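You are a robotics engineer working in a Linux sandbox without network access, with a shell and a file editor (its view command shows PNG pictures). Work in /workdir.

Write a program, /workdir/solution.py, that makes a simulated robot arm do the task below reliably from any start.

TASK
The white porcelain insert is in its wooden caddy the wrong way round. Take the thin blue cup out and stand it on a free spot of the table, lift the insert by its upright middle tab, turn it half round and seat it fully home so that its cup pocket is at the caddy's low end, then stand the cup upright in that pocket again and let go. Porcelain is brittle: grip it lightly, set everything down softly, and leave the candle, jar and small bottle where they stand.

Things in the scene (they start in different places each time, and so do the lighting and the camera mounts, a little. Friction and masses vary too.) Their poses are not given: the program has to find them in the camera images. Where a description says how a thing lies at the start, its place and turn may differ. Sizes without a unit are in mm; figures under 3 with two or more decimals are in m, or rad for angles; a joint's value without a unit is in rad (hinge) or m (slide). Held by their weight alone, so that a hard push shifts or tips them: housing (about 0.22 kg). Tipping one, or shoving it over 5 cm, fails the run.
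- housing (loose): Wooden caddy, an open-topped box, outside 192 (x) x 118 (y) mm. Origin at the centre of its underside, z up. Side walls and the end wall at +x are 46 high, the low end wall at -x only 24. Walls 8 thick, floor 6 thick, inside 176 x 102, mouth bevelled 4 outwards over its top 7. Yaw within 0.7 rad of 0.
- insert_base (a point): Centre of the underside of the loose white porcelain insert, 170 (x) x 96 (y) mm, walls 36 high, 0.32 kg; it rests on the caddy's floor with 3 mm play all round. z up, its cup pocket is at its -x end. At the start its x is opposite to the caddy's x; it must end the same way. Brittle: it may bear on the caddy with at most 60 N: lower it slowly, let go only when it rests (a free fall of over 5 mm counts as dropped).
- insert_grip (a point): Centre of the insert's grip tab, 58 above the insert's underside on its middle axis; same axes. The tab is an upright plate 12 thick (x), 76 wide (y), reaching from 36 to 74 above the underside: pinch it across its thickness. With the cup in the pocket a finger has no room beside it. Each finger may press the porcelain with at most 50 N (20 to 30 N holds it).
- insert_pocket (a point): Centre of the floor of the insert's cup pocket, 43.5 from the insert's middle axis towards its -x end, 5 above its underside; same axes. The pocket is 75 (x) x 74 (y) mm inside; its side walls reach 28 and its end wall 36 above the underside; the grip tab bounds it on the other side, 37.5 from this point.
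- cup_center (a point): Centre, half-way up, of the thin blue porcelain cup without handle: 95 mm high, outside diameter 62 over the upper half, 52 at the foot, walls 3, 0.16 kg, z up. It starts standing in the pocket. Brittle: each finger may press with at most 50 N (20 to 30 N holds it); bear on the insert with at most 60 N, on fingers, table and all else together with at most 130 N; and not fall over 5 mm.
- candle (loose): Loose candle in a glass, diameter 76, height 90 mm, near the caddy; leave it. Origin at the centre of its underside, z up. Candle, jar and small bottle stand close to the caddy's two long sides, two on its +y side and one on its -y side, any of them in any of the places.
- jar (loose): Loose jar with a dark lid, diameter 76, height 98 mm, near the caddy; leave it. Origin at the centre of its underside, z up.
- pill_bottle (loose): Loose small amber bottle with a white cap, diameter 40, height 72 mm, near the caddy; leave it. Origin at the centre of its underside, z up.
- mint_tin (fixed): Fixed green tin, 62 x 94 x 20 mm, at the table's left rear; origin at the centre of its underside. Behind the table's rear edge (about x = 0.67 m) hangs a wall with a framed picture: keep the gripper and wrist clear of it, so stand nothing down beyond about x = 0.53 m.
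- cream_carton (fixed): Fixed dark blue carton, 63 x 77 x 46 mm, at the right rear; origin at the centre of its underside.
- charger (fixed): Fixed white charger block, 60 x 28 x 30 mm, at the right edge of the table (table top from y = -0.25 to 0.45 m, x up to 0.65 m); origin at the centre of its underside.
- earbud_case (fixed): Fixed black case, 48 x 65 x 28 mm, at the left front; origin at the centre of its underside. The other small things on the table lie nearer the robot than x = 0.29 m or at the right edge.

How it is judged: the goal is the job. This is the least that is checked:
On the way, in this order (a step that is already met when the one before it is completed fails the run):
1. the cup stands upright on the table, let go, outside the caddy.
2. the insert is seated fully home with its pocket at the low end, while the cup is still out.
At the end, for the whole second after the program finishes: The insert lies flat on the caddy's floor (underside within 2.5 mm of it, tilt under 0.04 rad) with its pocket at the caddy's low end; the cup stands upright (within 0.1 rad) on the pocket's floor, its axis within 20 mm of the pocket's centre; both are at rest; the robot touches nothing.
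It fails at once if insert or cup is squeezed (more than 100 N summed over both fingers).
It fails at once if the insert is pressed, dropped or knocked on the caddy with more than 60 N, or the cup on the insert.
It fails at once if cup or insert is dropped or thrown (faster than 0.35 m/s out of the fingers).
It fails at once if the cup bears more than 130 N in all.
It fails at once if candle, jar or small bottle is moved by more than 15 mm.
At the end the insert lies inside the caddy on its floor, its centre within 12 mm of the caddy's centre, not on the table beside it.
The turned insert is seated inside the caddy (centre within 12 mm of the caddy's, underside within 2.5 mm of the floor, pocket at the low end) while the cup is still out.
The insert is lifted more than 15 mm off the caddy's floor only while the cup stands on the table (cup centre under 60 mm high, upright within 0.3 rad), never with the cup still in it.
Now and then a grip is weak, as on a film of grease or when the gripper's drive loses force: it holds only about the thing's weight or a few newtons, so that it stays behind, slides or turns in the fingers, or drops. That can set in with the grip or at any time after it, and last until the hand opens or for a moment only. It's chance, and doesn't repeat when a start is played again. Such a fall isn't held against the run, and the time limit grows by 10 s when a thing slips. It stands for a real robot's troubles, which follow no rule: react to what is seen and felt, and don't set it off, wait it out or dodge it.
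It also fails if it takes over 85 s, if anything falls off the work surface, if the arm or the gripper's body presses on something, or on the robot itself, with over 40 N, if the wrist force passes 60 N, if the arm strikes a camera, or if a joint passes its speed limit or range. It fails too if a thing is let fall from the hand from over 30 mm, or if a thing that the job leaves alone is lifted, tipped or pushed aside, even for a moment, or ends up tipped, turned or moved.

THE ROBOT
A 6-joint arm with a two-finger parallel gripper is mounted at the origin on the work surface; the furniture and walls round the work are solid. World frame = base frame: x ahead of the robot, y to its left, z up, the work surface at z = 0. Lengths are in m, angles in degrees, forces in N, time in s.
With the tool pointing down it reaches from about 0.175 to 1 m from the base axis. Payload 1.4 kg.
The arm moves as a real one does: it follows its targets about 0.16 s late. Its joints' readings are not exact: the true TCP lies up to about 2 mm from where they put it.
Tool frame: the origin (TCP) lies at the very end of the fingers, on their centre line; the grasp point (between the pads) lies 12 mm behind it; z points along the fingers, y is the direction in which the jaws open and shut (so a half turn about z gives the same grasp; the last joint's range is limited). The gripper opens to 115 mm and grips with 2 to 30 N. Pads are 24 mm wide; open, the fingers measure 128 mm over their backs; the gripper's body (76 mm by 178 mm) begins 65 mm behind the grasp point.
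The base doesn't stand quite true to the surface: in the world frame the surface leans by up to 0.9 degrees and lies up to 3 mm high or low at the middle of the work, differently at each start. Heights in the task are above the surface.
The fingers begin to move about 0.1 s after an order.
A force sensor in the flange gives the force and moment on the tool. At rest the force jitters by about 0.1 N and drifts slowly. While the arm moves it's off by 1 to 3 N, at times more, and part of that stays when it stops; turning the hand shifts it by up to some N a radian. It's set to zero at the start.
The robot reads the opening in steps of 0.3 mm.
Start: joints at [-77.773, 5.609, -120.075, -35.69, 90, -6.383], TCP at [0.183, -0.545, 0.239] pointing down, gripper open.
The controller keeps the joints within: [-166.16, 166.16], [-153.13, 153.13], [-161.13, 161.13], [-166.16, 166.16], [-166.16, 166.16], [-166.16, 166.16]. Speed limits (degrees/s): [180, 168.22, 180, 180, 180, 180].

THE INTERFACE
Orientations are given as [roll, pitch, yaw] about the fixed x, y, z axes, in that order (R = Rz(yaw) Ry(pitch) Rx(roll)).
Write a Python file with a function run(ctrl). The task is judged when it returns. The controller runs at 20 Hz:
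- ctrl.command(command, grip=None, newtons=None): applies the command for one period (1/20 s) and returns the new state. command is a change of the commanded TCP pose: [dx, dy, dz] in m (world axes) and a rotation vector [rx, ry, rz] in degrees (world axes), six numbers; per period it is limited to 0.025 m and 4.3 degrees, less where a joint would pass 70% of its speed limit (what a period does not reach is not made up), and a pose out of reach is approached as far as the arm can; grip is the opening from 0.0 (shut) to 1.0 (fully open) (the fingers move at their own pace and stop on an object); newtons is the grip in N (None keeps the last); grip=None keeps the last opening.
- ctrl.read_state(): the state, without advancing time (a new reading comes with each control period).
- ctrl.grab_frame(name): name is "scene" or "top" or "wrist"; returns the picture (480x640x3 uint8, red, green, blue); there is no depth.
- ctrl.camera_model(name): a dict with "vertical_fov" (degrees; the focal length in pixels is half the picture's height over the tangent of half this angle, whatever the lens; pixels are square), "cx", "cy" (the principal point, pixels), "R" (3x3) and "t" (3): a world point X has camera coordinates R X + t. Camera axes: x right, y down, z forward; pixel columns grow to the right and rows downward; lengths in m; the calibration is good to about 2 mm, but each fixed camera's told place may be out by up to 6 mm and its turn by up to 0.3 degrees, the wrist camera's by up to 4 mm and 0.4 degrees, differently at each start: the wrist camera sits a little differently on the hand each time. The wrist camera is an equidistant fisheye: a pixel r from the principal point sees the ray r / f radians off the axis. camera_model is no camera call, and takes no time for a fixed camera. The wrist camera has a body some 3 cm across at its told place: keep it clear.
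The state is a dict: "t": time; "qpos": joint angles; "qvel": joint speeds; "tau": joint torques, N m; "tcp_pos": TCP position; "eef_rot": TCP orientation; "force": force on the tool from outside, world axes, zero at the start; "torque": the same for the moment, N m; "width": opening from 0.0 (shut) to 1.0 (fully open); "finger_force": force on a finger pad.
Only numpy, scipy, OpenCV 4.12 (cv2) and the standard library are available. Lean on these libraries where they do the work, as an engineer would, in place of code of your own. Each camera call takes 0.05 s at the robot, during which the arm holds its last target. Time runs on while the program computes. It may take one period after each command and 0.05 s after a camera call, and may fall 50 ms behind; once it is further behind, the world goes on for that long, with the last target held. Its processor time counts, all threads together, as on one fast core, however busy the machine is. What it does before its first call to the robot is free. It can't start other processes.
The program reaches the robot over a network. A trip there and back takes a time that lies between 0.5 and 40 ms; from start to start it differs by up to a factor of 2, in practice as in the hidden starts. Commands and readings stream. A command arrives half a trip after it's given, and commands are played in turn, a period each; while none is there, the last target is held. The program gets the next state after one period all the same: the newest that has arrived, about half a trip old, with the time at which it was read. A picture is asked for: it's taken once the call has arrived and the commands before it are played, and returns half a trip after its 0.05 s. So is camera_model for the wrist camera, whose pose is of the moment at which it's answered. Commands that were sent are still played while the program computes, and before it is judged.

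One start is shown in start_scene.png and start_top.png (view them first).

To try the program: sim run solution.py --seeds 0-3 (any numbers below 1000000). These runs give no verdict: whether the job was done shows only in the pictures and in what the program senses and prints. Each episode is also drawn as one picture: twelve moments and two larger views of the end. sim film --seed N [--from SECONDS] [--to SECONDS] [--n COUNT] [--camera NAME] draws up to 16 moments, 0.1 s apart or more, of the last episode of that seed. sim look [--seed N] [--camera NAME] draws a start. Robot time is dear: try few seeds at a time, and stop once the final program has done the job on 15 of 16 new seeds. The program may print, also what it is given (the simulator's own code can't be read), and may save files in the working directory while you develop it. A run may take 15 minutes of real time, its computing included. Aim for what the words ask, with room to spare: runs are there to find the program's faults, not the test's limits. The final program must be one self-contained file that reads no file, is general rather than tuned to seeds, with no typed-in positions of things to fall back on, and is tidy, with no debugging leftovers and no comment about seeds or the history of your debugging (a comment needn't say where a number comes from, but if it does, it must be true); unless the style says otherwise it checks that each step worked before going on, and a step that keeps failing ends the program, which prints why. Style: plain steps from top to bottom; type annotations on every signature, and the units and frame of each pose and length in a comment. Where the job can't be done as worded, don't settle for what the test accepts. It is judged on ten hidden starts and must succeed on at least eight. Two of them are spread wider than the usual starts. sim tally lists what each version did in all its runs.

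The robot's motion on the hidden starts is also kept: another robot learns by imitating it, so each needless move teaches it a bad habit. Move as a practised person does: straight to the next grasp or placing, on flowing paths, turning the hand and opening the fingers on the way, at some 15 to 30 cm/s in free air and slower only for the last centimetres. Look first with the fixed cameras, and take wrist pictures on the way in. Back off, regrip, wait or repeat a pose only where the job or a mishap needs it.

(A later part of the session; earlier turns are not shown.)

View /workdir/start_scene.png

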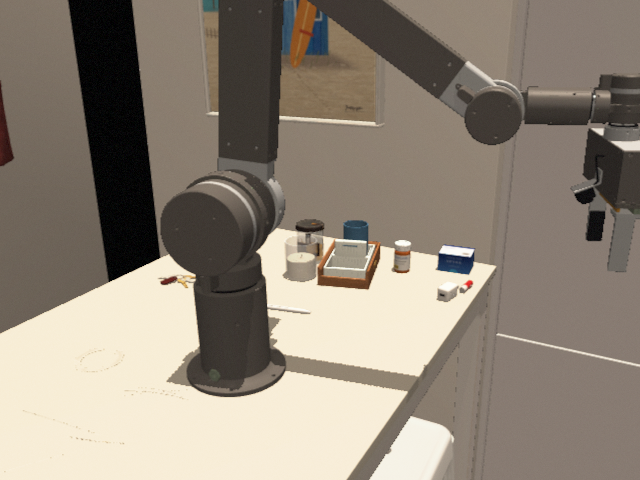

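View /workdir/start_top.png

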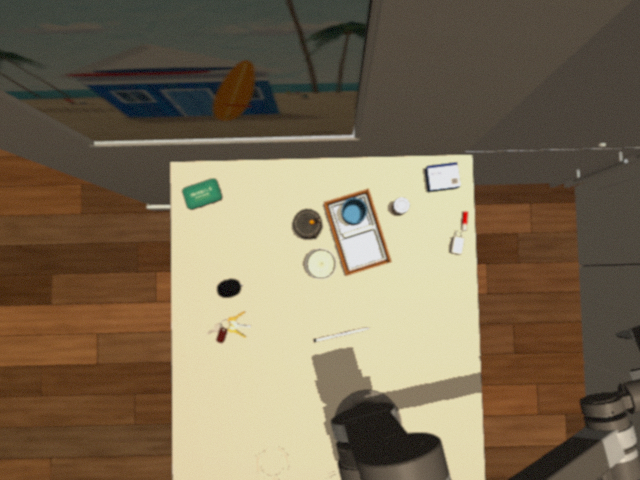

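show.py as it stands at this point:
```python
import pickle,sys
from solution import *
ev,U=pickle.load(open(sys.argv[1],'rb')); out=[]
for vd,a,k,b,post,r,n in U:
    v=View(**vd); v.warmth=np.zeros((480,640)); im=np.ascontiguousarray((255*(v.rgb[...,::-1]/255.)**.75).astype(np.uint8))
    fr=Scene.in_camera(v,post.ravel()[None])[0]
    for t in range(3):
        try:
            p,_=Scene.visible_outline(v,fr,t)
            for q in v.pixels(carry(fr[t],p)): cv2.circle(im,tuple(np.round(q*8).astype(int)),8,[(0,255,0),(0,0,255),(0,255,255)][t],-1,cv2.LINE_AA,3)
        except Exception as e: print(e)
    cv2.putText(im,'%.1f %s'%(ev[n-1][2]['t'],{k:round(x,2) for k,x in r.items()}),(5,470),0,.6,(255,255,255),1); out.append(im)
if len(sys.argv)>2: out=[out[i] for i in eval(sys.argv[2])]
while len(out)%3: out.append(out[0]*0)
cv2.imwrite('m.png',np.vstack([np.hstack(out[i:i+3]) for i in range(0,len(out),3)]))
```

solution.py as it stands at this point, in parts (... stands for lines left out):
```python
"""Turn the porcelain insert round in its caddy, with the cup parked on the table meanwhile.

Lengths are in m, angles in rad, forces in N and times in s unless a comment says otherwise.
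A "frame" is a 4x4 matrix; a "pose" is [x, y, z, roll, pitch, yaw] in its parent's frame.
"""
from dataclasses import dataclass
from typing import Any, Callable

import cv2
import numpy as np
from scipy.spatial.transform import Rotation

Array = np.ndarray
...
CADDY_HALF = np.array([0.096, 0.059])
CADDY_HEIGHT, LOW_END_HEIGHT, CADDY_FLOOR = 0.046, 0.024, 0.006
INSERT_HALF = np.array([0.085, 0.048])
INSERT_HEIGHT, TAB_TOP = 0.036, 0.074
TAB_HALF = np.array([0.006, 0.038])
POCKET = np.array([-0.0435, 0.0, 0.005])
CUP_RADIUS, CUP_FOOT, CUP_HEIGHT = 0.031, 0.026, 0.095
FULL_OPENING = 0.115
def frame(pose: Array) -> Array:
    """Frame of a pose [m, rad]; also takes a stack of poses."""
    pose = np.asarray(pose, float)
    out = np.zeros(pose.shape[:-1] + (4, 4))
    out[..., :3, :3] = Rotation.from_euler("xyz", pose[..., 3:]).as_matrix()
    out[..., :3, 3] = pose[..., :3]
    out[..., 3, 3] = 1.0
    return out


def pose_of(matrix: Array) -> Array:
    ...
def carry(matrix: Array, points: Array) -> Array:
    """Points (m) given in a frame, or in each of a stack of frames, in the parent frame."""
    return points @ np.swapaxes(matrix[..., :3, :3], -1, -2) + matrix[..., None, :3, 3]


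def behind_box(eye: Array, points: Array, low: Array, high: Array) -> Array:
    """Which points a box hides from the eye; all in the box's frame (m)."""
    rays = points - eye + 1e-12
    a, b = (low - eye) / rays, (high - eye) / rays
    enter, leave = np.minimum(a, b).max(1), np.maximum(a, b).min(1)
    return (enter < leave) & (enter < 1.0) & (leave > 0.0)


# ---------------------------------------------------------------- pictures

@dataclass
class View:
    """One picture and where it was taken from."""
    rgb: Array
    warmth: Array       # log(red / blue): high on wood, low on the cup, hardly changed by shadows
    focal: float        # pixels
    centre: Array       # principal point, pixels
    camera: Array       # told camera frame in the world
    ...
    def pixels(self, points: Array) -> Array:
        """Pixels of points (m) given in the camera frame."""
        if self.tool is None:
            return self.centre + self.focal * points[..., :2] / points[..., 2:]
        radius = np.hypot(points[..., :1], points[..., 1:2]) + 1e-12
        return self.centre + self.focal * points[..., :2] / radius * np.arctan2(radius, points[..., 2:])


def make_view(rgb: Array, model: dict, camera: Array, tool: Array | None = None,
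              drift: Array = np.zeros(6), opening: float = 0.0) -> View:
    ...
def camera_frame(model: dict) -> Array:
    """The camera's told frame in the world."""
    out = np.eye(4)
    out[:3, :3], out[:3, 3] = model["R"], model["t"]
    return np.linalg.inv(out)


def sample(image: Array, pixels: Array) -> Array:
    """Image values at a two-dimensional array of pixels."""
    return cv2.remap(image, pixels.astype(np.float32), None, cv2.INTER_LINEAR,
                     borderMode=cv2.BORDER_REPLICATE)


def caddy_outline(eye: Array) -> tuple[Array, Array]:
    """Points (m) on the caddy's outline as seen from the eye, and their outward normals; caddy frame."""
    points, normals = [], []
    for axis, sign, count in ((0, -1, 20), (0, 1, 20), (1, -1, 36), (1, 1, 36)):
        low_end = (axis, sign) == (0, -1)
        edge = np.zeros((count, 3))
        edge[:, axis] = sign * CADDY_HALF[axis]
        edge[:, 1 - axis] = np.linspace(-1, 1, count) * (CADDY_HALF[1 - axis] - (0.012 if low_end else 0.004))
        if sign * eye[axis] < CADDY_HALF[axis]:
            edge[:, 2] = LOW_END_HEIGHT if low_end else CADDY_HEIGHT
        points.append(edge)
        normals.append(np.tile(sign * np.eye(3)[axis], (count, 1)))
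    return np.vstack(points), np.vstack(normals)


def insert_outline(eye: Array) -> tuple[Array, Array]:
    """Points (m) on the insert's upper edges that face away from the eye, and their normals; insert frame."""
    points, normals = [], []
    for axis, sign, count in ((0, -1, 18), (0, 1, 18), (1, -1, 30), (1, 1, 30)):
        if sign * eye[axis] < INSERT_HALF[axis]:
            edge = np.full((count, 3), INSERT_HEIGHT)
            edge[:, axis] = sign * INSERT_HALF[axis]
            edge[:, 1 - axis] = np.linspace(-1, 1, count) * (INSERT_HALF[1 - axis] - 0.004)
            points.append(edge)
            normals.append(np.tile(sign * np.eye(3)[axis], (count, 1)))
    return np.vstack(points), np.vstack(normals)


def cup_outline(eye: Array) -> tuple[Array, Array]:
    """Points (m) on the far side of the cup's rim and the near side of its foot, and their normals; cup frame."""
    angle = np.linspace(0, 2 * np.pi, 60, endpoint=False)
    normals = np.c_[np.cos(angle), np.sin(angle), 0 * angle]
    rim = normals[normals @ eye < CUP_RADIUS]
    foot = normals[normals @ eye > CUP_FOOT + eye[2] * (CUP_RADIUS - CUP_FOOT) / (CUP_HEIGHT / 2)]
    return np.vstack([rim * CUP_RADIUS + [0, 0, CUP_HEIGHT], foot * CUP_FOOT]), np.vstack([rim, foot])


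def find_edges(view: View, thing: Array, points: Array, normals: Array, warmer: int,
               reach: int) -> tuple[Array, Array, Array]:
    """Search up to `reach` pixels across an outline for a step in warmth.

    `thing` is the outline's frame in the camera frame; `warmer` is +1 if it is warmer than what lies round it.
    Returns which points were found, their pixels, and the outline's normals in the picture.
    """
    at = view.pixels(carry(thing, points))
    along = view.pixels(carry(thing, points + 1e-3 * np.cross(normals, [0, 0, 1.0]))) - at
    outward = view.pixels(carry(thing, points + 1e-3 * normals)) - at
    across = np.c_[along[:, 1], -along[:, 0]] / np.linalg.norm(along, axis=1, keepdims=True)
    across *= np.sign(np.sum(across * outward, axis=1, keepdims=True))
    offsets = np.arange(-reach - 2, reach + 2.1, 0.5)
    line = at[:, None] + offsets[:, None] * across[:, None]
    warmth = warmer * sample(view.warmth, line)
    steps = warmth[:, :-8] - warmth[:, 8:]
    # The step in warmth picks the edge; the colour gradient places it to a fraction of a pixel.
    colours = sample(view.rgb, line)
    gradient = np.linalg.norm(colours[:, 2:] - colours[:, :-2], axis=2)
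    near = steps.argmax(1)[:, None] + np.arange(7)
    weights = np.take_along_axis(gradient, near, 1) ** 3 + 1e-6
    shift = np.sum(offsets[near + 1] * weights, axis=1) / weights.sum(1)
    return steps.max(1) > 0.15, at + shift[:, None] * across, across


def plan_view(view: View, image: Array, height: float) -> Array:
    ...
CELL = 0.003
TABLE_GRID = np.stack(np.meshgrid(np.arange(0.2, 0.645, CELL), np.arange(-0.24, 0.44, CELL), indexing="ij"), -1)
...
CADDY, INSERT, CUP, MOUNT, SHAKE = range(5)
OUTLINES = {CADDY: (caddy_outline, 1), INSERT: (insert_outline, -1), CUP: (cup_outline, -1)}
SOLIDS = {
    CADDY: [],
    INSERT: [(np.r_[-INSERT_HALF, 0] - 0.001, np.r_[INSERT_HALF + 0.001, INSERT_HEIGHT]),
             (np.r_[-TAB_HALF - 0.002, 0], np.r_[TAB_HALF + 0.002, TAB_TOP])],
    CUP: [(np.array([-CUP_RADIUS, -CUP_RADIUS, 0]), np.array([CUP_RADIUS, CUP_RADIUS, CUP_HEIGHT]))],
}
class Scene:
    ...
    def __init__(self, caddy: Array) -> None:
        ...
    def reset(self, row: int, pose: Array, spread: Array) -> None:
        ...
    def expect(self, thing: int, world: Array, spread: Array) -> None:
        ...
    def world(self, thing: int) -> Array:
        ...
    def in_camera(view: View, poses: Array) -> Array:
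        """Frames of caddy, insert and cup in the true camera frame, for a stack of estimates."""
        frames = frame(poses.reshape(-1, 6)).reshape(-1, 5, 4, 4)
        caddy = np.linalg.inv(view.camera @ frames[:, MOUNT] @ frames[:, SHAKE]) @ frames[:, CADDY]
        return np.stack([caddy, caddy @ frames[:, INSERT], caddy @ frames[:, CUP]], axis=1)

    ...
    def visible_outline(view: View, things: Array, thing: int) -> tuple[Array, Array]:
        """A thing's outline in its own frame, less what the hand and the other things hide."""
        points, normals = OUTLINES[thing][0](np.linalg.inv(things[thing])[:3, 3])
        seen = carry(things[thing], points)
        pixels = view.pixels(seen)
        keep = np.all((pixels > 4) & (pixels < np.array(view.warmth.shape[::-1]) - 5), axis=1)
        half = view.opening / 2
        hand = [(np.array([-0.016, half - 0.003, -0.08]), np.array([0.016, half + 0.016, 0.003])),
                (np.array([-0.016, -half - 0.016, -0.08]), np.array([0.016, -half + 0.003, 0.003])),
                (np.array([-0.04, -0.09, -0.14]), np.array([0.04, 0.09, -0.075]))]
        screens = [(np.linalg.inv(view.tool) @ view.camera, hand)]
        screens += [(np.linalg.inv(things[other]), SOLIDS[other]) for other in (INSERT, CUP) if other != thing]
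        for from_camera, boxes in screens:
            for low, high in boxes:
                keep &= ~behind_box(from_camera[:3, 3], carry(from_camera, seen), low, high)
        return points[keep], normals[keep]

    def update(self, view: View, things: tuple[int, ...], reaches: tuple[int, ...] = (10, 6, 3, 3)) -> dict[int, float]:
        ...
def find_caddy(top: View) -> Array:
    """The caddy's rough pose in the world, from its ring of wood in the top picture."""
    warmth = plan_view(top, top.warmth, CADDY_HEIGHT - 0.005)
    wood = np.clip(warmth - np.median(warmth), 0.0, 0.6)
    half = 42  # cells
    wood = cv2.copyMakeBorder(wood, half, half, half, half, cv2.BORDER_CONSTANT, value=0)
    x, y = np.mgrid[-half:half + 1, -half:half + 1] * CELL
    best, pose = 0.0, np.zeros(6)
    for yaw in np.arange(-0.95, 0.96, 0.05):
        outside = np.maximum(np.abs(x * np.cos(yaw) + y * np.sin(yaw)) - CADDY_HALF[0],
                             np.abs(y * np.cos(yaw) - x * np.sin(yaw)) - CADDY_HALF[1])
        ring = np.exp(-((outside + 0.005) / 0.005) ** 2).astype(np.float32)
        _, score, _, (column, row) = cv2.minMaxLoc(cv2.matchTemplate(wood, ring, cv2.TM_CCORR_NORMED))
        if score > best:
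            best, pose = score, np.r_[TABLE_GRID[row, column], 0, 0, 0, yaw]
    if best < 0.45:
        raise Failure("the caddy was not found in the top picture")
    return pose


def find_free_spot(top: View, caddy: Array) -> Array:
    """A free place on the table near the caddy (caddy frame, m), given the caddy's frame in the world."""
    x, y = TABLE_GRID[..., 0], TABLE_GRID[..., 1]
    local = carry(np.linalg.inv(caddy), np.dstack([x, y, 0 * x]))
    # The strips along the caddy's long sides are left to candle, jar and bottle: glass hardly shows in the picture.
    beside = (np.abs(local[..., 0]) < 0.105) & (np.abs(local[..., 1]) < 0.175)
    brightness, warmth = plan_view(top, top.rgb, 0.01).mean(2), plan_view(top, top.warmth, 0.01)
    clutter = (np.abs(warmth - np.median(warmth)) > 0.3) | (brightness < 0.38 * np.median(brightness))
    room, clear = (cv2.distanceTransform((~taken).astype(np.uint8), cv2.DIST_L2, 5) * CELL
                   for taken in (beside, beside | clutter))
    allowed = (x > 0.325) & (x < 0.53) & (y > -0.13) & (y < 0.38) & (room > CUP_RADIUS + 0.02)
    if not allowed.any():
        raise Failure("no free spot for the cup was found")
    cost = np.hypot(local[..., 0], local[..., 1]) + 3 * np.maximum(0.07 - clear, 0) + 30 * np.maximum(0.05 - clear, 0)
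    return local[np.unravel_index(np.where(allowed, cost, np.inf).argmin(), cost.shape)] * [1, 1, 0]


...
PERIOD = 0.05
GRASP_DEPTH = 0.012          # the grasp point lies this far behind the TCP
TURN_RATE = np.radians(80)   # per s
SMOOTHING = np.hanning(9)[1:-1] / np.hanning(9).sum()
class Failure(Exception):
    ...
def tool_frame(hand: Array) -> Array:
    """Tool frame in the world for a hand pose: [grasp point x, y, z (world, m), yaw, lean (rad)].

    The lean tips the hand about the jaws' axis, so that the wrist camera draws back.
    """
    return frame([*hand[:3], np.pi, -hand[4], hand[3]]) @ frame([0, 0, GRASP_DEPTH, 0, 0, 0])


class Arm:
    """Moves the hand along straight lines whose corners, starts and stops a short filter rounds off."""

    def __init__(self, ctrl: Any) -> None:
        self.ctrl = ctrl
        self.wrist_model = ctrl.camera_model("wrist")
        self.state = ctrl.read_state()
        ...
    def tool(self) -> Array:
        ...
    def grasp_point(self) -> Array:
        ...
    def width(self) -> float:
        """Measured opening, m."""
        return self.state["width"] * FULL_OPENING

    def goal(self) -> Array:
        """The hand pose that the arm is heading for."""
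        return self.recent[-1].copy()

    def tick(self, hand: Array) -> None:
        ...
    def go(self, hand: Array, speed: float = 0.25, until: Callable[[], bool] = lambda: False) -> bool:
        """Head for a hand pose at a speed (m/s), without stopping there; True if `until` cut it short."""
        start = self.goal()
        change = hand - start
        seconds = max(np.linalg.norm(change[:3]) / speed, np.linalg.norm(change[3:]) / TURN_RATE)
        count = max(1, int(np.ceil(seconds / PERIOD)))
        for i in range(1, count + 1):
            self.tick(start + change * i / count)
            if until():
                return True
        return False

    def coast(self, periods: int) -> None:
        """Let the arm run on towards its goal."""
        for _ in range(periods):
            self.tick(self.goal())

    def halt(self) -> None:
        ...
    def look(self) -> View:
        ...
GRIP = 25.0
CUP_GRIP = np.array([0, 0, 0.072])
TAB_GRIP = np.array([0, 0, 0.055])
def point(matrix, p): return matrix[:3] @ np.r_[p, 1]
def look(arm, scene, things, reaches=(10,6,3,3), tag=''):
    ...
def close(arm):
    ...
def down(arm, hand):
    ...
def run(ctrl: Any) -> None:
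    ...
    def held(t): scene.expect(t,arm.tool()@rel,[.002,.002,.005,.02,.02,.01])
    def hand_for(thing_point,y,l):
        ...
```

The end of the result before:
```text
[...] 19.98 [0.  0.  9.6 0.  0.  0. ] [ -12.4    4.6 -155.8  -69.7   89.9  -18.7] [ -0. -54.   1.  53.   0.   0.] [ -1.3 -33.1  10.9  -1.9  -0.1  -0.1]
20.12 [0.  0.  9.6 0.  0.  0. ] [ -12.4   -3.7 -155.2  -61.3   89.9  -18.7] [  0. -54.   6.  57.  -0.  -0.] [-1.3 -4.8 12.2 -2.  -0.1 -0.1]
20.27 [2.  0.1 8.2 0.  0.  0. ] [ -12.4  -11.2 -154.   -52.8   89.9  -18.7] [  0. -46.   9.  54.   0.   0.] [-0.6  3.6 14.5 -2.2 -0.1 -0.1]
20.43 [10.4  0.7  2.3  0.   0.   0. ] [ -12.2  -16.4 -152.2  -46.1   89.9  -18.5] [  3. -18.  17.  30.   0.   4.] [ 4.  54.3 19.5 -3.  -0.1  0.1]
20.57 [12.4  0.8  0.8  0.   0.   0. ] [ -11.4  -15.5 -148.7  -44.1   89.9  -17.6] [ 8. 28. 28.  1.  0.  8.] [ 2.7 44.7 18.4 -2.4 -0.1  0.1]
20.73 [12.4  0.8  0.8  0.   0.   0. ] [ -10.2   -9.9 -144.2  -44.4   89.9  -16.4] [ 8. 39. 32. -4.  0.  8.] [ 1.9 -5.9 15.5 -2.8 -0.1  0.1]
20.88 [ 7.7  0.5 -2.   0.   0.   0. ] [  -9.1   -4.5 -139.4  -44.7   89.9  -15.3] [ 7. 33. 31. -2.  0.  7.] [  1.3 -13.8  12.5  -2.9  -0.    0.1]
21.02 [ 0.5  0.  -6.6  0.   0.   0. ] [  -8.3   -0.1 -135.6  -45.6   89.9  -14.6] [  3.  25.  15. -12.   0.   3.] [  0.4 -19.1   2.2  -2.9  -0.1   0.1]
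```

```bash
cd /workdir; cat > kin.py <<'E'
import pickle,numpy as np
from scipy.optimize import least_squares
from solution import *
np.set_printoptions(suppress=True,linewidth=200,precision=4)
ev,U=pickle.load(open('data/r92146.pkl','rb'))
S=[s for k,c,s in ev if k=='cmd']
T=frame(np.array([np.r_[s['tcp_pos'],np.radians(s['eef_rot'])] for s in S])); q=np.radians([s['qpos'] for s in S])
def fk(p,q):
    h,L1,L2,L3,off,Lt=p
    a2=q[:,1]; a3=q[:,1]-q[:,2]; a4=a3+q[:,3]
    r=L1*np.sin(a2)+L2*np.sin(a3)+L3*np.sin(a4); z=h+L1*np.cos(a2)+L2*np.cos(a3)+L3*np.cos(a4)
    return np.c_[r*np.cos(q[:,0])-off*np.sin(q[:,0]),r*np.sin(q[:,0])+off*np.cos(q[:,0]),z]
r=least_squares(lambda p:(fk(p,q)+p[5]*T[:,:3,2]-T[:,:3,3]).ravel(),[.2,.4,.4,.15,.06,.2]); print(r.x,abs(r.fun).max())
h,L1,L2,L3,off,Lt=r.x
def q3(hand):
    t=tool_frame(np.array(hand)); w=t[:3,3]-Lt*t[:3,2]; rr=np.sqrt(w[0]**2+w[1]**2-off**2); q1=np.arctan2(w[1],w[0])-np.arctan2(off,rr)
    zr=t[0,2]*np.cos(q1)+t[1,2]*np.sin(q1); a=np.arctan2(zr,-t[2,2])
    d2=(rr-L3*np.cos(a))**2+(w[2]-h-L3*np.sin(a))**2
    return -np.degrees(np.arccos((d2-L1**2-L2**2)/2/L1/L2))
for lean,yaw in((0,0),(8,0),(15,0),(15,-45),(15,-90),(15,-60)):
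    print(lean,yaw,[round(min(q3([x,0,z,np.radians(yaw),np.radians(lean)]) for z in np.arange(.06,.2,.01)),1) for x in(.31,.325,.34,.36,.38,.40)])
E
python3 kin.py
```

```text
[0.277  0.4344 0.4439 0.1684 0.0639 0.2119] 4.440892098500626e-16
0 0 [np.float64(-162.4), np.float64(-160.3), np.float64(-158.3), np.float64(-155.6), np.float64(-152.9), np.float64(-150.1)]
8 0 [np.float64(-165.9), np.float64(-163.9), np.float64(-161.9), np.float64(-159.2), np.float64(-156.4), np.float64(-153.7)]
15 0 [np.float64(-168.7), np.float64(-166.6), np.float64(-164.6), np.float64(-161.9), np.float64(-159.2), np.float64(-156.4)]
15 -45 [np.float64(-166.5), np.float64(-164.5), np.float64(-162.5), np.float64(-159.8), np.float64(-157.1), np.float64(-154.4)]
15 -90 [np.float64(-161.8), np.float64(-159.8), np.float64(-157.8), np.float64(-155.1), np.float64(-152.4), np.float64(-149.7)]
15 -60 [np.float64(-165.1), np.float64(-163.1), np.float64(-161.1), np.float64(-158.5), np.float64(-155.8), np.float64(-153.1)]
```

```bash
cd /workdir; cat > solution.py <<'E'
"""Turn the porcelain insert round in its caddy, with the cup parked on the table meanwhile.

Lengths are in m, angles in rad, forces in N and times in s unless a comment says otherwise.
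A "frame" is a 4x4 matrix; a "pose" is [x, y, z, roll, pitch, yaw] in its parent's frame.
A "hand pose" is the world pose of the grasp point, with all angles 0 when the fingers point down
and the wrist camera is on the hand's +x side.
"""
from dataclasses import dataclass
from typing import Any, Callable

import cv2
import numpy as np
from numpy.linalg import inv, norm
from scipy.spatial.transform import Rotation

Array = np.ndarray
cv2.setNumThreads(1)

# Sizes (m), each in the thing's own frame: origin at the centre of its underside, z up.
CADDY_HALF = np.array([0.096, 0.059])
CADDY_HEIGHT, LOW_END_HEIGHT, CADDY_FLOOR = 0.046, 0.024, 0.006
INSERT_HALF = np.array([0.085, 0.048])
INSERT_HEIGHT, TAB_TOP = 0.036, 0.074
TAB_HALF = np.array([0.006, 0.038])
POCKET = np.array([-0.0435, 0.0, 0.005])
CUP_RADIUS, CUP_FOOT, CUP_HEIGHT = 0.031, 0.026, 0.095

# The robot.
PERIOD = 0.05
FULL_OPENING = 0.115
GRASP_DEPTH = 0.012         # the grasp point lies this far behind the TCP
GRIP = 25.0                 # N on each finger
TURN_RATE = np.radians(80)  # rad/s
UP = np.array([0.0, 0.0, 1.0, 0.0, 0.0, 0.0])

# World x, y (m) of the cells in which the table is searched.
CELL = 0.003
TABLE_GRID = np.stack(np.meshgrid(np.arange(0.2, 0.645, CELL), np.arange(-0.24, 0.44, CELL), indexing="ij"), -1)


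class Failure(Exception):
    """The job cannot go on."""


class Mishap(Exception):
    """A step went wrong, but may be tried again."""


# ---------------------------------------------------------------- geometry

def frame(pose: Array) -> Array:
    """Frame of a pose [m, rad]; also takes a stack of poses."""
    pose = np.asarray(pose, float)
    out = np.zeros(pose.shape[:-1] + (4, 4))
    out[..., :3, :3] = Rotation.from_euler("xyz", pose[..., 3:]).as_matrix()
    out[..., :3, 3] = pose[..., :3]
    out[..., 3, 3] = 1.0
    return out


def pose_of(matrix: Array, near_yaw: float = 0.0) -> Array:
    """Pose [m, rad] of a frame, with its yaw within half a turn of `near_yaw`."""
    pose = np.r_[matrix[:3, 3], Rotation.from_matrix(matrix[:3, :3]).as_euler("xyz")]
    pose[5] = near_yaw + (pose[5] - near_yaw + np.pi) % (2 * np.pi) - np.pi
    return pose


def transform(matrix: Array, points: Array) -> Array:
    """Points (m) given in a frame, or in each of a stack of frames, in the parent frame."""
    return points @ np.swapaxes(matrix[..., :3, :3], -1, -2) + matrix[..., None, :3, 3]


def tilt_of(matrix: Array) -> float:
    """Angle (rad) between a frame's z axis and its parent's."""
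    return float(np.arccos(np.clip(matrix[2, 2], -1.0, 1.0)))


def behind_box(eye: Array, points: Array, low: Array, high: Array) -> Array:
    """Which points a box hides from the eye; all in the box's frame (m)."""
    rays = points - eye + 1e-12
    a, b = (low - eye) / rays, (high - eye) / rays
    enter, leave = np.minimum(a, b).max(1), np.maximum(a, b).min(1)
    return (enter < leave) & (enter < 1.0) & (leave > 0.0)


TOOL_IN_HAND = frame([0, 0, -GRASP_DEPTH, np.pi, 0, 0])


# ---------------------------------------------------------------- pictures

@dataclass
class View:
    """One picture and where it was taken from."""
    rgb: Array
    warmth: Array       # log(red / blue): high on wood, low on the cup, hardly changed by shadows
    focal: float        # pixels
    centre: Array       # principal point, pixels
    camera: Array       # told camera frame in the world
    hand: Array | None  # hand frame in the world; None for a fixed camera
    drift: Array        # the camera's velocity [m/s, rad/s] in its own frame
    opening: float      # between the pads, m

    def pixels(self, points: Array) -> Array:
        """Pixels of points (m) given in the camera frame."""
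        if self.hand is None:
            return self.centre + self.focal * points[..., :2] / points[..., 2:]
        radius = np.hypot(points[..., :1], points[..., 1:2]) + 1e-12
        return self.centre + self.focal * points[..., :2] / radius * np.arctan2(radius, points[..., 2:])


def make_view(rgb: Array, model: dict, camera: Array, hand: Array | None = None,
              drift: Array = np.zeros(6), opening: float = 0.0) -> View:
    """A View of a picture; the arguments are as in View, `model` as the controller gives it."""
    smooth = cv2.GaussianBlur(rgb.astype(np.float32), (3, 3), 0.6)
    warmth = cv2.log((smooth[..., 0] + 8) / (smooth[..., 2] + 8))
    focal = rgb.shape[0] / 2 / np.tan(np.radians(model["vertical_fov"]) / 2)
    return View(smooth, warmth, focal, np.array([model["cx"], model["cy"]]), camera, hand, drift, opening)


def camera_frame(model: dict) -> Array:
    """The camera's told frame in the world."""
    out = np.eye(4)
    out[:3, :3], out[:3, 3] = model["R"], model["t"]
    return inv(out)


def sample(image: Array, pixels: Array) -> Array:
    """Image values at a two-dimensional array of pixels."""
    return cv2.remap(image, pixels.astype(np.float32), None, cv2.INTER_LINEAR, borderMode=cv2.BORDER_REPLICATE)


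def plan_view(view: View, image: Array, height: float) -> Array:
    """One of a view's images resampled on TABLE_GRID at a world height (m)."""
    points = np.dstack([TABLE_GRID, np.full(TABLE_GRID.shape[:2], height)])
    return sample(image, view.pixels(transform(inv(view.camera), points)))


def find_caddy(top: View) -> Array:
    """The caddy's rough frame in the world, from its ring of wood in the top picture."""
    warmth = plan_view(top, top.warmth, CADDY_HEIGHT - 0.005)
    wood = np.clip(warmth - np.median(warmth), 0.0, 0.6)
    half = 42  # cells
    wood = cv2.copyMakeBorder(wood, half, half, half, half, cv2.BORDER_CONSTANT, value=0)
    x, y = np.mgrid[-half:half + 1, -half:half + 1] * CELL
    best, pose = 0.0, np.zeros(6)
    for yaw in np.arange(-0.95, 0.96, 0.05):
        outside = np.maximum(np.abs(x * np.cos(yaw) + y * np.sin(yaw)) - CADDY_HALF[0],
                             np.abs(y * np.cos(yaw) - x * np.sin(yaw)) - CADDY_HALF[1])
        ring = np.exp(-((outside + 0.005) / 0.005) ** 2).astype(np.float32)
        _, score, _, (column, row) = cv2.minMaxLoc(cv2.matchTemplate(wood, ring, cv2.TM_CCORR_NORMED))
        if score > best:
            best, pose = score, np.r_[TABLE_GRID[row, column], 0, 0, 0, yaw]
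    if best < 0.45:
        raise Failure("the caddy was not found in the top picture")
    return frame(pose)


def find_free_spot(top: View, caddy: Array, yaw: float, lean: float) -> Array:
    """A free place on the table near the caddy (caddy frame, m), given the caddy's frame in the world.

    The elbow must reach it both with an upright hand and with one at `yaw` that leans back by `lean` (rad).
    """
    x, y = TABLE_GRID[..., 0], TABLE_GRID[..., 1]
    local = transform(inv(caddy), np.dstack([x, y, 0 * x]))
    # The strips along the caddy's long sides are left to candle, jar and bottle: glass hardly shows in the picture.
    beside = (np.abs(local[..., 0]) < 0.105) & (np.abs(local[..., 1]) < 0.175)
    brightness, warmth = plan_view(top, top.rgb, 0.01).mean(2), plan_view(top, top.warmth, 0.01)
    clutter = (np.abs(warmth - np.median(warmth)) > 0.3) | (brightness < 0.38 * np.median(brightness))
    room, clear = (cv2.distanceTransform((~taken).astype(np.uint8), cv2.DIST_L2, 5) * CELL
                   for taken in (beside, beside | clutter))
    wrist = TABLE_GRID - 0.2 * np.sin(lean) * np.array([np.cos(yaw), np.sin(yaw)])
    allowed = (x > 0.325) & (x < 0.525) & (y > -0.13) & (y < 0.38) & (room > CUP_RADIUS + 0.02)
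    allowed &= np.minimum(np.hypot(x, y), norm(wrist, axis=2)) > 0.34
    if not allowed.any():
        raise Failure("no free spot for the cup was found")
    cost = norm(local[..., :2], axis=2) + 2 * np.maximum(0.07 - clear, 0) + 30 * np.maximum(0.05 - clear, 0)
    return local[np.unravel_index(np.where(allowed, cost, np.inf).argmin(), cost.shape)] * [1, 1, 0]


# ---------------------------------------------------------------- outlines

def caddy_outline(eye: Array) -> tuple[Array, Array]:
    """Points (m) on the caddy's outline as seen from the eye, and their outward normals; caddy frame."""
    points, normals = [], []
    for axis, sign, count in ((0, -1, 20), (0, 1, 20), (1, -1, 36), (1, 1, 36)):
        low_end = (axis, sign) == (0, -1)
        edge = np.zeros((count, 3))
        edge[:, axis] = sign * CADDY_HALF[axis]
        edge[:, 1 - axis] = np.linspace(-1, 1, count) * (CADDY_HALF[1 - axis] - (0.012 if low_end else 0.004))
        if sign * eye[axis] < CADDY_HALF[axis]:
            edge[:, 2] = LOW_END_HEIGHT if low_end else CADDY_HEIGHT
        points.append(edge)
        normals.append(np.tile(sign * np.eye(3)[axis], (count, 1)))
    return np.vstack(points), np.vstack(normals)


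def insert_outline(eye: Array) -> tuple[Array, Array]:
    """Points (m) on the insert's upper edges that face away from the eye, and their normals; insert frame."""
    points, normals = [], []
    for axis, sign, count in ((0, -1, 18), (0, 1, 18), (1, -1, 30), (1, 1, 30)):
        if sign * eye[axis] < INSERT_HALF[axis]:
            edge = np.full((count, 3), INSERT_HEIGHT)
            edge[:, axis] = sign * INSERT_HALF[axis]
            edge[:, 1 - axis] = np.linspace(-1, 1, count) * (INSERT_HALF[1 - axis] - 0.004)
            points.append(edge)
            normals.append(np.tile(sign * np.eye(3)[axis], (count, 1)))
    return np.vstack(points), np.vstack(normals)


def cup_outline(eye: Array) -> tuple[Array, Array]:
    """Points (m) on the far side of the cup's rim and the near side of its foot, and their normals; cup frame."""
    angle = np.linspace(0, 2 * np.pi, 60, endpoint=False)
    normals = np.c_[np.cos(angle), np.sin(angle), 0 * angle]
    rim = normals[normals @ eye < CUP_RADIUS]
    foot = normals[normals @ eye > CUP_FOOT + eye[2] * (CUP_RADIUS - CUP_FOOT) / (CUP_HEIGHT / 2)]
    return np.vstack([rim * CUP_RADIUS + [0, 0, CUP_HEIGHT], foot * CUP_FOOT]), np.vstack([rim, foot])


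def find_edges(view: View, thing: Array, points: Array, normals: Array, warmer: int,
               reach: int) -> tuple[Array, Array, Array]:
    """Search up to `reach` pixels across an outline for a step in warmth.

    `thing` is the outline's frame in the camera frame; `warmer` is +1 if it is warmer than what lies round it.
    Returns which points were found, their pixels, and the outline's normals in the picture.
    """
    at = view.pixels(transform(thing, points))
    along = view.pixels(transform(thing, points + 1e-3 * np.cross(normals, [0, 0, 1.0]))) - at
    outward = view.pixels(transform(thing, points + 1e-3 * normals)) - at
    across = np.c_[along[:, 1], -along[:, 0]] / norm(along, axis=1, keepdims=True)
    across *= np.sign(np.sum(across * outward, axis=1, keepdims=True))
    offsets = np.arange(-reach - 2, reach + 2.1, 0.5)
    line = at[:, None] + offsets[:, None] * across[:, None]
    warmth = warmer * sample(view.warmth, line)
    steps = warmth[:, :-8] - warmth[:, 8:]
    # The step in warmth picks the edge; the colour gradient places it to a fraction of a pixel.
    colours = sample(view.rgb, line)
    gradient = norm(colours[:, 2:] - colours[:, :-2], axis=2)
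    near = steps.argmax(1)[:, None] + np.arange(7)
    weights = np.take_along_axis(gradient, near, 1) ** 3 + 1e-6
    shift = np.sum(offsets[near + 1] * weights, axis=1) / weights.sum(1)
    return steps.max(1) > 0.15, at + shift[:, None] * across, across


# ---------------------------------------------------------------- the scene

# Rows of the estimate: the three things, and the wrist camera's error that lasts or belongs to one picture.
CADDY, INSERT, CUP, MOUNT, SHAKE = range(5)
NAMES = {CADDY: "caddy", INSERT: "insert", CUP: "cup"}
OUTLINES = {CADDY: (caddy_outline, 1), INSERT: (insert_outline, -1), CUP: (cup_outline, -1)}
# Boxes (lowest and highest corner, own frame, m) that may hide the other things.
SOLIDS = {
    INSERT: [(np.r_[-INSERT_HALF, 0], np.r_[INSERT_HALF, INSERT_HEIGHT]),
             (np.r_[-TAB_HALF - 0.002, 0], np.r_[TAB_HALF + 0.002, TAB_TOP])],
    CUP: [(np.array([-CUP_RADIUS, -CUP_RADIUS, 0]), np.array([CUP_RADIUS, CUP_RADIUS, CUP_HEIGHT]))],
}
SEATED = frame([0, 0, CADDY_FLOOR, 0, 0, 0])  # the insert's goal, caddy frame
REVERSED = frame([0, 0, CADDY_FLOOR, 0, 0, np.pi])
IN_POCKET = frame([*POCKET, 0, 0, 0])         # the cup's goal, insert frame


class Scene:
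    """Kalman estimate of where the things are and of the wrist camera's error, fed with outlines.

    Each row is a small pose on top of an anchor frame. The caddy's anchor is in the world; that of
    insert or cup is in the caddy's frame, or in the hand's while it is held.
    """

    def __init__(self, caddy: Array) -> None:
        """Start from the caddy's rough frame in the world, with the insert the wrong way round."""
        self.anchors = np.tile(np.eye(4), (5, 1, 1))
        self.offsets = np.zeros((5, 6))
        self.covariance = np.zeros((30, 30))
        self.held: int | None = None
        self.reset(CADDY, caddy, [0.008, 0.008, 0.003, 0.008, 0.008, 0.04])
        self.reset(INSERT, REVERSED, [0.002, 0.002, 1e-4, 1e-3, 1e-3, 0.02])
        self.reset(CUP, REVERSED @ IN_POCKET, [0.005, 0.005, 1e-4, 1e-3, 1e-3, 1e-3])
        self.reset(MOUNT, np.eye(4), [0.002] * 3 + [0.004] * 3)

    def reset(self, row: int, anchor: Array, spread: list[float]) -> None:
        """Replace what is known of a row by a frame and its standard deviations [m, rad]."""
        self.anchors[row], self.offsets[row] = anchor, 0.0
        self.covariance[6 * row:6 * row + 6, :] = self.covariance[:, 6 * row:6 * row + 6] = 0.0
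        self.loosen(row, spread)

    def loosen(self, row: int, spread: list[float]) -> None:
        """Allow for a thing having moved, by these standard deviations [m, rad] in its own frame."""
        self.covariance[6 * row:6 * row + 6, 6 * row:6 * row + 6] += np.diag(np.square(spread))

    def local(self, thing: int) -> Array:
        """A thing's frame in its parent's: the world, the caddy or the hand."""
        return self.anchors[thing] @ frame(self.offsets[thing])

    def world(self, thing: int) -> Array:
        """World frame of a thing that is not held."""
        return self.local(CADDY) if thing == CADDY else self.local(CADDY) @ self.local(thing)

    def in_camera(self, view: View, offsets: Array) -> Array:
        """Frames of caddy, insert and cup in the true camera frame, for a stack of estimates."""
        frames = self.anchors @ frame(offsets.reshape(-1, 6)).reshape(-1, 5, 4, 4)
        hand = inv(view.camera @ frames[:, MOUNT]) @ view.hand
        caddy = inv(view.camera @ frames[:, MOUNT] @ frames[:, SHAKE]) @ frames[:, CADDY]
        loose = [(hand if thing == self.held else caddy) @ frames[:, thing] for thing in (INSERT, CUP)]
        return np.stack([caddy, *loose], axis=1)

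    @staticmethod
    def visible_outline(view: View, things: Array, thing: int) -> tuple[Array, Array]:
        """A thing's outline in its own frame, less what the hand and the other things hide."""
        points, normals = OUTLINES[thing][0](inv(things[thing])[:3, 3])
        inside = transform(things[thing], points - 0.002 * normals)
        pixels = view.pixels(inside)
        keep = np.all((pixels > 8) & (pixels < np.array(view.warmth.shape[::-1]) - 8), axis=1)
        half = view.opening / 2
        gripper = [(np.array([-0.015, half - 0.003, -0.015]), np.array([0.015, half + 0.014, 0.1])),
                   (np.array([-0.015, -half - 0.014, -0.015]), np.array([0.015, -half + 0.003, 0.1])),
                   (np.array([-0.04, -0.09, 0.09]), np.array([0.04, 0.09, 0.135]))]  # hand frame
        screens = [(inv(view.hand) @ view.camera, gripper)]
        screens += [(inv(things[other]), SOLIDS[other]) for other in (INSERT, CUP) if other != thing]
        for from_camera, boxes in screens:
            for low, high in boxes:
                keep &= ~behind_box(from_camera[:3, 3], transform(from_camera, inside), low, high)
        return points[keep], normals[keep]

    def update(self, view: View, things: tuple[int, ...], far: bool = False) -> float:
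        """Fit the things' outlines to a wrist picture; returns the share of the last one's that matched.

        With `far`, the first thing is looked for in a wider band before the others join in.
        """
        self.reset(SHAKE, np.eye(4), [0.0003] * 3 + [0.001] * 3)
        self.covariance[-6:, -6:] += np.outer(view.drift, view.drift) * 0.012 ** 2
        prior, prior_information = self.offsets.ravel().copy(), inv(self.covariance)
        estimate, step, matched = prior.copy(), 1e-6, 0.0
        for reach in (36, 24, 16, 10, 6, 3, 3) if far else (10, 10, 6, 3, 3):  # pixels
            frames = self.in_camera(view, estimate + np.vstack([np.zeros(30), step * np.eye(30)]))
            information, pull = prior_information.copy(), prior_information @ (prior - estimate)
            for thing in things if reach <= 10 else things[:1]:
                points, normals = self.visible_outline(view, frames[0], thing)
                matched = 0.0
                if len(points) < 8:
                    continue
                found, edges, across = find_edges(view, frames[0, thing], points, normals, OUTLINES[thing][1], reach)
                misses = np.sum((view.pixels(transform(frames[:, thing], points)) - edges) * across, axis=2)
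                slopes = (misses[1:] - misses[0]) / step
                weights = found / (1 + (misses[0] / (reach / 3)) ** 2) ** 2
                information += slopes * weights @ slopes.T
                pull -= slopes * weights @ misses[0]
                matched = float(np.mean(found & (np.abs(misses[0]) < 2.0)))
            estimate += np.linalg.solve(information, pull)
        self.offsets, self.covariance = estimate.reshape(5, 6), inv(information)
        return matched


# ---------------------------------------------------------------- the arm

class Arm:
    """Moves the hand along straight lines whose corners, starts and stops a short filter rounds off."""
    SMOOTHING = np.hanning(9)[1:-1] / np.hanning(9).sum()

    def __init__(self, ctrl: Any) -> None:
        self.ctrl = ctrl
        self.wrist_model = ctrl.camera_model("wrist")
        self.state = ctrl.read_state()
        self.mount = inv(self.hand()) @ camera_frame(self.wrist_model)  # told camera frame in the hand's
        self.sent = pose_of(self.hand()) * [1, 1, 1, 0, 0, 1]           # the last hand pose commanded
        self.recent = np.tile(self.sent, (len(self.SMOOTHING), 1))
        self.opening = FULL_OPENING
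        self.held_width = 0.0
        self.lifts = [0.0]  # the upward force on the tool in each period

    def hand(self) -> Array:
        """Measured hand frame in the world."""
        return frame(np.r_[self.state["tcp_pos"], np.radians(self.state["eef_rot"])]) @ inv(TOOL_IN_HAND)

    def width(self) -> float:
        """Measured opening, m."""
        return self.state["width"] * FULL_OPENING

    def goal(self) -> Array:
        """The hand pose that the arm is heading for."""
        return self.recent[-1].copy()

    def tick(self, hand: Array) -> None:
        """One control period towards a hand pose; raises Mishap if a held thing is lost."""
        self.recent = np.vstack([self.recent[1:], hand])
        smooth = self.SMOOTHING @ self.recent
        old, new = frame(self.sent) @ TOOL_IN_HAND, frame(smooth) @ TOOL_IN_HAND
        turn = Rotation.from_matrix(new[:3, :3] @ old[:3, :3].T).as_rotvec(degrees=True)
        self.state = self.ctrl.command([*(new[:3, 3] - old[:3, 3]), *turn],
                                       grip=self.opening / FULL_OPENING, newtons=GRIP)
        self.sent = smooth
        self.lifts.append(self.state["force"][2])
        if self.held_width and self.width() < self.held_width - 0.005:
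            raise Mishap("it slipped out of the fingers")

    def go(self, hand: Array, speed: float = 0.27, until: Callable[[], bool] = lambda: False) -> bool:
        """Head for a hand pose at a speed (m/s), without stopping there; True if `until` cut it short."""
        start = self.goal()
        change = hand - start
        count = max(1, int(np.ceil(max(norm(change[:3]) / speed, norm(change[3:]) / TURN_RATE) / PERIOD)))
        for i in range(1, count + 1):
            self.tick(start + change * i / count)
            if until():
                return True
        return False

    def coast(self, periods: int) -> None:
        """Let the arm run on towards its goal."""
        for _ in range(periods):
            self.tick(self.goal())

    def rise_to(self, height: float, speed: float = 0.22) -> None:
        """Head straight up to a world height (m) of the grasp point, unless above it."""
        if height > self.goal()[2]:
            self.go(self.goal() + UP * (height - self.goal()[2]), speed)

    def lower_to(self, hand: Array, stages: list[tuple[float, float]]) -> bool:
        """Go down through (height above a hand pose in m, speed in m/s) stages; stop and return True on a touch."""
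        def touched() -> bool:
            return self.lifts[-1] - np.median(self.lifts[-16:-2]) > 4.0

        for height, speed in stages:
            if self.go(hand + UP * height, speed, touched):
                self.recent[:] = self.sent
                self.recent[:, 2] = self.hand()[2, 3] - 0.001
                return True
        return False

    def grip(self, thickness: float) -> None:
        """Come to rest and close the fingers on something of this thickness (m)."""
        self.coast(6)
        self.opening = 0.0
        steady = 0
        for _ in range(30):
            width = self.width()
            self.coast(1)
            steady = steady + 1 if abs(self.width() - width) < 0.0005 and self.state["finger_force"] > 0.1 else 0
            if steady >= 1 and self.state["finger_force"] > 0.8 * GRIP or steady >= 4:
                break
        if abs(self.width() - thickness) > 0.004:
            raise Mishap(f"the fingers closed to {1000 * self.width():.0f} mm")
        if self.state["finger_force"] < 0.6 * GRIP:
            raise Mishap("the grip is weak")
        self.held_width = self.width()
        # At rest the arm is at its target, which shows any error in the summed commands.
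        error = np.r_[self.hand()[:3, 3] - self.sent[:3], 0, 0, 0]
        self.sent, self.recent = self.sent + error, self.recent + error

    def release(self, opening: float) -> None:
        """Order the fingers to an opening (m)."""
        self.opening, self.held_width = opening, 0.0

    def look(self) -> View:
        """A wrist picture, with the hand's frame interpolated to its moment."""
        before, time_before = self.hand(), self.state["t"]
        rgb = self.ctrl.grab_frame("wrist")
        self.state = self.ctrl.read_state()
        span = max(self.state["t"] - time_before, PERIOD)
        motion = pose_of(inv(before) @ self.hand())
        hand = before @ frame(motion * (span - PERIOD) / span)
        drift = pose_of(inv(self.mount) @ frame(motion) @ self.mount) / span
        return make_view(rgb, self.wrist_model, hand @ self.mount, hand, drift, self.width())


# ---------------------------------------------------------------- the job

# For insert and cup: the grasp point's height in the thing, its thickness there, and the opening to come in with (m).
GRASPS = {INSERT: (0.055, 2 * TAB_HALF[0], 0.045), CUP: (0.070, 2 * CUP_RADIUS, 0.088)}
CLEAR_HEIGHT = 0.13  # above the table: passes over the jar, even after a slide in the fingers
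NUDGE = [0.002, 0.002, 1e-4, 1e-3, 1e-3, 0.01]
MATCH = 0.6          # share of an outline that must be seen where it is expected


def lean_for(x: float) -> float:
    """How far (rad) the hand leans back over a grasp point at world x (m), to keep its camera off the wall."""
    return float(np.clip((x - 0.53) / 0.145, 0.0, 0.45))


def grasp_pose(scene: Scene, thing: int, yaw: float, lean: float) -> Array:
    """Hand pose for gripping a thing: the cup at the given yaw and lean, the tab at whichever yaw is nearer."""
    place = scene.world(thing) @ frame(UP * GRASPS[thing][0])
    if thing == CUP:
        return np.r_[place[:3, 3], 0.0, -lean, yaw]
    both = [pose_of(place @ frame([0, 0, 0, 0, 0, side * np.pi / 2]), yaw) for side in (-1, 1)]
    return min(both, key=lambda hand: abs(hand[5] - yaw))


def pick(arm: Arm, scene: Scene, thing: int, yaw: float, lean: float = 0.0, first: bool = False) -> None:
    """Come in over a thing, find it in a wrist picture on the way down, and grip it."""
    height, thickness, arm.opening = GRASPS[thing]
    hand = grasp_pose(scene, thing, yaw, lean)
    arm.go(hand + UP * 0.1)
    arm.go(hand + UP * 0.065, 0.12)
    scene.loosen(thing, NUDGE)
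    things = (CADDY, INSERT, CUP) if thing == CUP else (CADDY, INSERT)
    if scene.update(arm.look(), things, far=first) < MATCH:
        raise Mishap("it is not where it was expected")
    hand = grasp_pose(scene, thing, yaw, lean)
    arm.go(hand + UP * 0.04, 0.16)
    arm.go(hand, 0.15)
    arm.grip(thickness)

    # The jaws centre the thing; a picture tells where it sits along the pads.
    in_hand = inv(arm.hand()) @ scene.world(thing)
    if thing == CUP:
        in_hand, spread = frame([0, 0, 0, 0, lean, 0]) @ frame(-UP * height), [0.002, 3e-4, 0.002, 0.003, 0.01, 1e-3]
    else:
        in_hand, spread = frame(-UP * height + [0, 0, 0, 0, 0, np.sign(in_hand[1, 0]) * np.pi / 2]), \
            [3e-4, 0.002, 0.002, 0.01, 0.003, 0.003]
        scene.loosen(CADDY, [5e-4, 5e-4, 1e-4, 1e-3, 1e-3, 0.005])
    scene.reset(thing, in_hand, spread)
    scene.held = thing
    scene.update(arm.look(), (CADDY, thing))


def place(arm: Arm, scene: Scene, goal: Callable[[], Array], yaw: float) -> None:
    """Carry the held thing to a frame (caddy frame), the hand turning to about `yaw` (world), and let go."""
    thing = scene.held

    def target() -> Array:
        where = scene.world(CADDY) @ goal()
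        if thing == CUP:
            where = where @ frame([0, 0, 0, 0, 0, yaw - pose_of(where)[5]])
        return pose_of(where @ inv(scene.local(thing)), yaw)

    rest = goal()[2, 3]
    clear = target()[2] - rest + CLEAR_HEIGHT
    arm.rise_to(arm.goal()[2] + 0.03, 0.12 if thing == INSERT else 0.16)
    arm.rise_to(clear)
    arm.go(target() + UP * (CLEAR_HEIGHT - rest))
    arm.go(target() + UP * (0.085 - rest), 0.15)
    if thing == CUP:
        scene.loosen(CUP, [0.002, 1e-4, 0.01, 1e-3, 0.03, 1e-3])
        if scene.update(arm.look(), (CUP,), far=True) < MATCH:
            raise Mishap("it has shifted in the fingers")
        stages = [(0.03, 0.16), (0.008, 0.09), (-0.016, 0.02)]
    else:
        scene.update(arm.look(), (CADDY,))
        stages = [(0.045, 0.12), (0.008, 0.04), (-0.014, 0.02)]
    hand = target()
    touched = arm.lower_to(hand, stages)
    print("  touch", touched, np.round(1000 * (arm.hand()[:3, 3] - hand[:3]), 1))
    arm.coast(1)
    let_go(arm, scene)
    scene.loosen(CADDY, NUDGE if thing == INSERT else [1e-4] * 6)
    if scene.update(arm.look(), (CADDY, thing)) < MATCH:
        raise Mishap("it is not seen where it was set down")


def let_go(arm: Arm, scene: Scene) -> None:
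    """Open the fingers; the held thing is then expected where the hand left it."""
    thing = scene.held
    scene.reset(thing, inv(scene.world(CADDY)) @ arm.hand() @ scene.local(thing), [0.002, 0.002, 0.003, 0.02, 0.02, 0.02])
    scene.held = None
    arm.release(GRASPS[thing][2])
    arm.coast(4)


def run(ctrl: Any) -> None:
    model = ctrl.camera_model("top")
    top = make_view(ctrl.grab_frame("top"), model, camera_frame(model))
    scene = Scene(find_caddy(top))
    yaw = pose_of(scene.world(CADDY))[5]
    lean = lean_for(scene.world(CUP)[0, 3])
    spot = frame([*find_free_spot(top, scene.world(CADDY), yaw - np.pi / 2, lean), 0, 0, 0])
    arm = Arm(ctrl)
    try:
        pick(arm, scene, CUP, yaw, lean, first=True)
        place(arm, scene, lambda: spot, yaw - np.pi / 2)
        arm.rise_to(0.15)
        pick(arm, scene, INSERT, yaw - np.pi / 2)
        place(arm, scene, lambda: SEATED, yaw + np.pi / 2)
        arm.rise_to(0.15)
        pick(arm, scene, CUP, yaw)
        place(arm, scene, lambda: scene.local(INSERT) @ IN_POCKET, yaw)
        arm.rise_to(0.15)
        arm.coast(6)
        scene.update(arm.look(), (CADDY, INSERT, CUP))
    except Mishap as e:
        print("MISHAP", e, arm.state["t"])
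        arm.held_width = 0
        arm.coast(10); arm.release(.1); arm.rise_to(.22); arm.coast(20); scene.held=None; scene.update(arm.look(), (CADDY,))
        ctrl.grab_frame("scene"); ctrl.camera_model("scene"); ctrl.grab_frame("top")
E
python3 - <<'E'
s=open('/workdir/wrap.txt').read()
a=s.index("def _u("); b=s.index("Scene.update=_u")
s=s[:a]+'''def _u(self,view,*a,**k):
    import copy
    b=copy.deepcopy(self.__dict__); r=_upd(self,view,*a,**k)
    _U.append((dict(view.__dict__,rgb=view.rgb.astype(np.uint8),warmth=None),a,k,b,copy.deepcopy(self.__dict__),r,len(_R[0].ev)))
    f=lambda i:' '.join('%.1f'%x for x in pose_of(self.local(i))*np.r_[[1000]*3,[57.3]*3])
    if _VERB: print('%.1f'%_R[0].ev[-1][2].get('t',0),a[0],'%.2f'%r,'C',f(0),'|','ICU'[a[0][-1]*2%3 if 0 else (1,0,2)[a[0][-1]]],f(a[0][-1] or 1),'| M',f(3)[:16])
    return r
_VERB=True
'''+s[b:]
open('/workdir/wrap.txt','w').write(s)
s=open('/workdir/show.py').read()
s=s.replace("fr=Scene.in_camera(v,post.ravel()[None])[0]","sc=Scene(np.eye(4)); sc.__dict__=post; fr=sc.in_camera(v,sc.offsets.ravel()[None])[0]").replace("carry(","transform(").replace("{k:round(x,2) for k,x in r.items()}","(a,round(r,2))")
open('/workdir/show.py','w').write(s)
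E
cat solution.py wrap.txt > dev.py; sim run dev.py --seeds 0-2
```

```text
seed 0: ran (5.89 s)
  peaks (forces smoothed over 0.04 s; joint_speed as a share of its limit): {'wrist_N': 0.89, 'joint_speed': 0.18}
  printed:
    2.6 (0, 1, 2) 0.54 C 468.2 -49.6 1.0 -0.0 0.1 -39.0 | U 45.4 -1.9 11.0 -0.0 0.0 180.0 | M -0.1 -0.4 0.4 0.
    MISHAP it is not where it was expected 2.5667
    4.5 (0,) 1.00 C 468.4 -49.5 0.9 -0.0 0.2 -39.0 | C 0.0 0.9 6.0 -0.0 -0.0 -179.9 | M -0.1 -0.4 0.3 0.
    log data/r98392.pkl
seed 1: ran (25.17 s)
  peaks (forces smoothed over 0.04 s; joint_speed as a share of its limit): {'wrist_N': 27.57, 'joint_speed': 0.43}
  printed:
    3.4 (0, 1, 2) 1.00 C 495.9 123.9 -1.8 -0.0 0.4 35.8 | U 45.9 3.9 11.0 0.0 0.0 -180.0 | M -0.3 0.1 -0.8 0.
    4.6 (0, 2) 0.00 C 496.9 123.1 -2.0 -0.1 0.3 35.8 | U 0.1 0.0 -69.8 -0.0 0.0 -0.0 | M 0.3 0.1 -0.6 0.1
    6.8 (2,) 1.00 C 498.5 122.3 -1.6 -0.1 0.3 35.8 | U -1.4 0.1 -71.2 -0.0 0.4 0.0 | M 1.6 -0.4 -1.3 0.
      touch True [ 1.6 -0.6  1.6]
    8.5 (0, 2) 1.00 C 500.6 123.1 -1.3 -0.0 0.5 35.9 | U -176.3 -5.2 0.5 -0.0 0.5 -88.6 | M 1.5 -2.0 -1.8 0.
    9.9 (0, 1) 0.96 C 500.5 123.2 -1.5 0.1 0.5 35.9 | I -0.2 -0.4 6.1 -0.0 0.0 179.8 | M 1.5 -1.9 -1.8 0.
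    11.2 (0, 1) 1.00 C 499.8 123.3 -1.3 0.1 0.6 35.9 | I -0.7 -0.3 -54.8 -0.0 -0.0 -89.9 | M 1.2 -1.8 -1.6 0.
    14.6 (0,) 1.00 C 499.8 123.7 -1.3 0.1 0.6 35.9 | C -0.9 -0.2 -54.8 -0.1 0.0 -89.9 | M 1.3 -1.7 -1.5 0.
      touch True [-0.3 -0.1  0.5]
    16.8 (0, 1) 0.62 C 499.9 123.6 -1.3 0.2 0.6 35.8 | I 1.6 -0.4 6.1 0.0 -0.1 0.2 | M 1.2 -1.9 -1.6 0.
    18.8 (0, 1, 2) 1.00 C 500.2 123.5 -1.2 0.3 0.7 35.9 | U -175.6 -5.6 -0.6 0.0 0.2 -88.6 | M 1.2 -2.1 -1.6 0.
    20.0 (0, 2) 1.00 C 500.1 123.4 -1.3 0.3 0.7 35.9 | U -1.4 0.2 -69.6 -0.0 0.2 0.0 | M 1.2 -2.3 -1.4 0.
    21.6 (2,) 1.00 C 500.2 123.4 -1.3 0.4 0.7 35.9 | U -1.5 0.3 -69.6 0.0 0.4 -0.0 | M 1.1 -2.3 -1.5 0.
      touch True [ 0.2 -0.  -0.6]
    23.2 (0, 2) 1.00 C 500.2 123.5 -1.2 0.4 0.7 35.9 | U -40.1 -1.6 10.5 0.4 -0.3 1.3 | M 1.1 -2.4 -1.5 0.
    23.9 (0, 1, 2) 1.00 C 500.2 123.4 -1.2 0.3 0.6 35.9 | U -39.9 -1.5 10.5 0.6 -0.3 1.3 | M 1.2 -2.4 -1.4 0.
    log data/r90445.pkl
seed 2: ran (14.79 s)
  peaks (forces smoothed over 0.04 s; joint_speed as a share of its limit): {'wrist_N': 25.64, 'joint_speed': 0.55}
  printed:
    3.1 (0, 1, 2) 0.95 C 479.5 88.9 -2.5 -0.0 0.1 -33.3 | U 46.6 -1.9 11.0 -0.0 -0.0 180.0 | M -0.3 -0.1 -1.2 0
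    4.3 (0, 2) 1.00 C 479.8 89.4 -2.0 0.0 0.1 -33.3 | U -0.4 -0.0 -70.3 0.0 -0.1 0.0 | M -1.2 -0.4 -1.4 -
    6.5 (2,) 1.00 C 479.7 89.0 -1.9 -0.0 0.1 -33.3 | U -0.7 -0.0 -70.6 0.1 0.0 0.0 | M -1.1 -0.5 -1.6 -
      touch True [1.1 0.  0.7]
    8.2 (0, 2) 1.00 C 482.0 87.5 -1.7 0.0 0.2 -33.3 | U -177.0 4.1 0.1 -0.1 1.0 -88.3 | M -0.9 -2.5 -2.3 0
    9.6 (0, 1) 0.96 C 482.7 87.5 -2.2 0.2 -0.0 -33.1 | I 0.0 0.6 6.1 -0.0 0.0 179.5 | M -1.5 -2.6 -2.5 0
    10.9 (0, 1) 1.00 C 482.7 88.2 -1.9 0.3 0.1 -33.1 | I -0.3 -0.5 -55.0 -0.0 -0.1 -90.0 | M -1.8 -2.7 -2.4 0
    MISHAP it slipped out of the fingers 11.525
    13.4 (0,) 0.99 C 482.7 88.2 -2.0 0.4 0.1 -33.1 | C -0.3 -0.5 -55.0 0.0 -0.1 -90.0 | M -1.8 -2.6 -2.4 0
    log data/r101044.pkl
seed 0 drawn, picture: /workdir/pics/film_5_0.png
seed 1 drawn, picture: /workdir/pics/film_5_1.png
seed 2 drawn, picture: /workdir/pics/film_5_2.png
3 run
```

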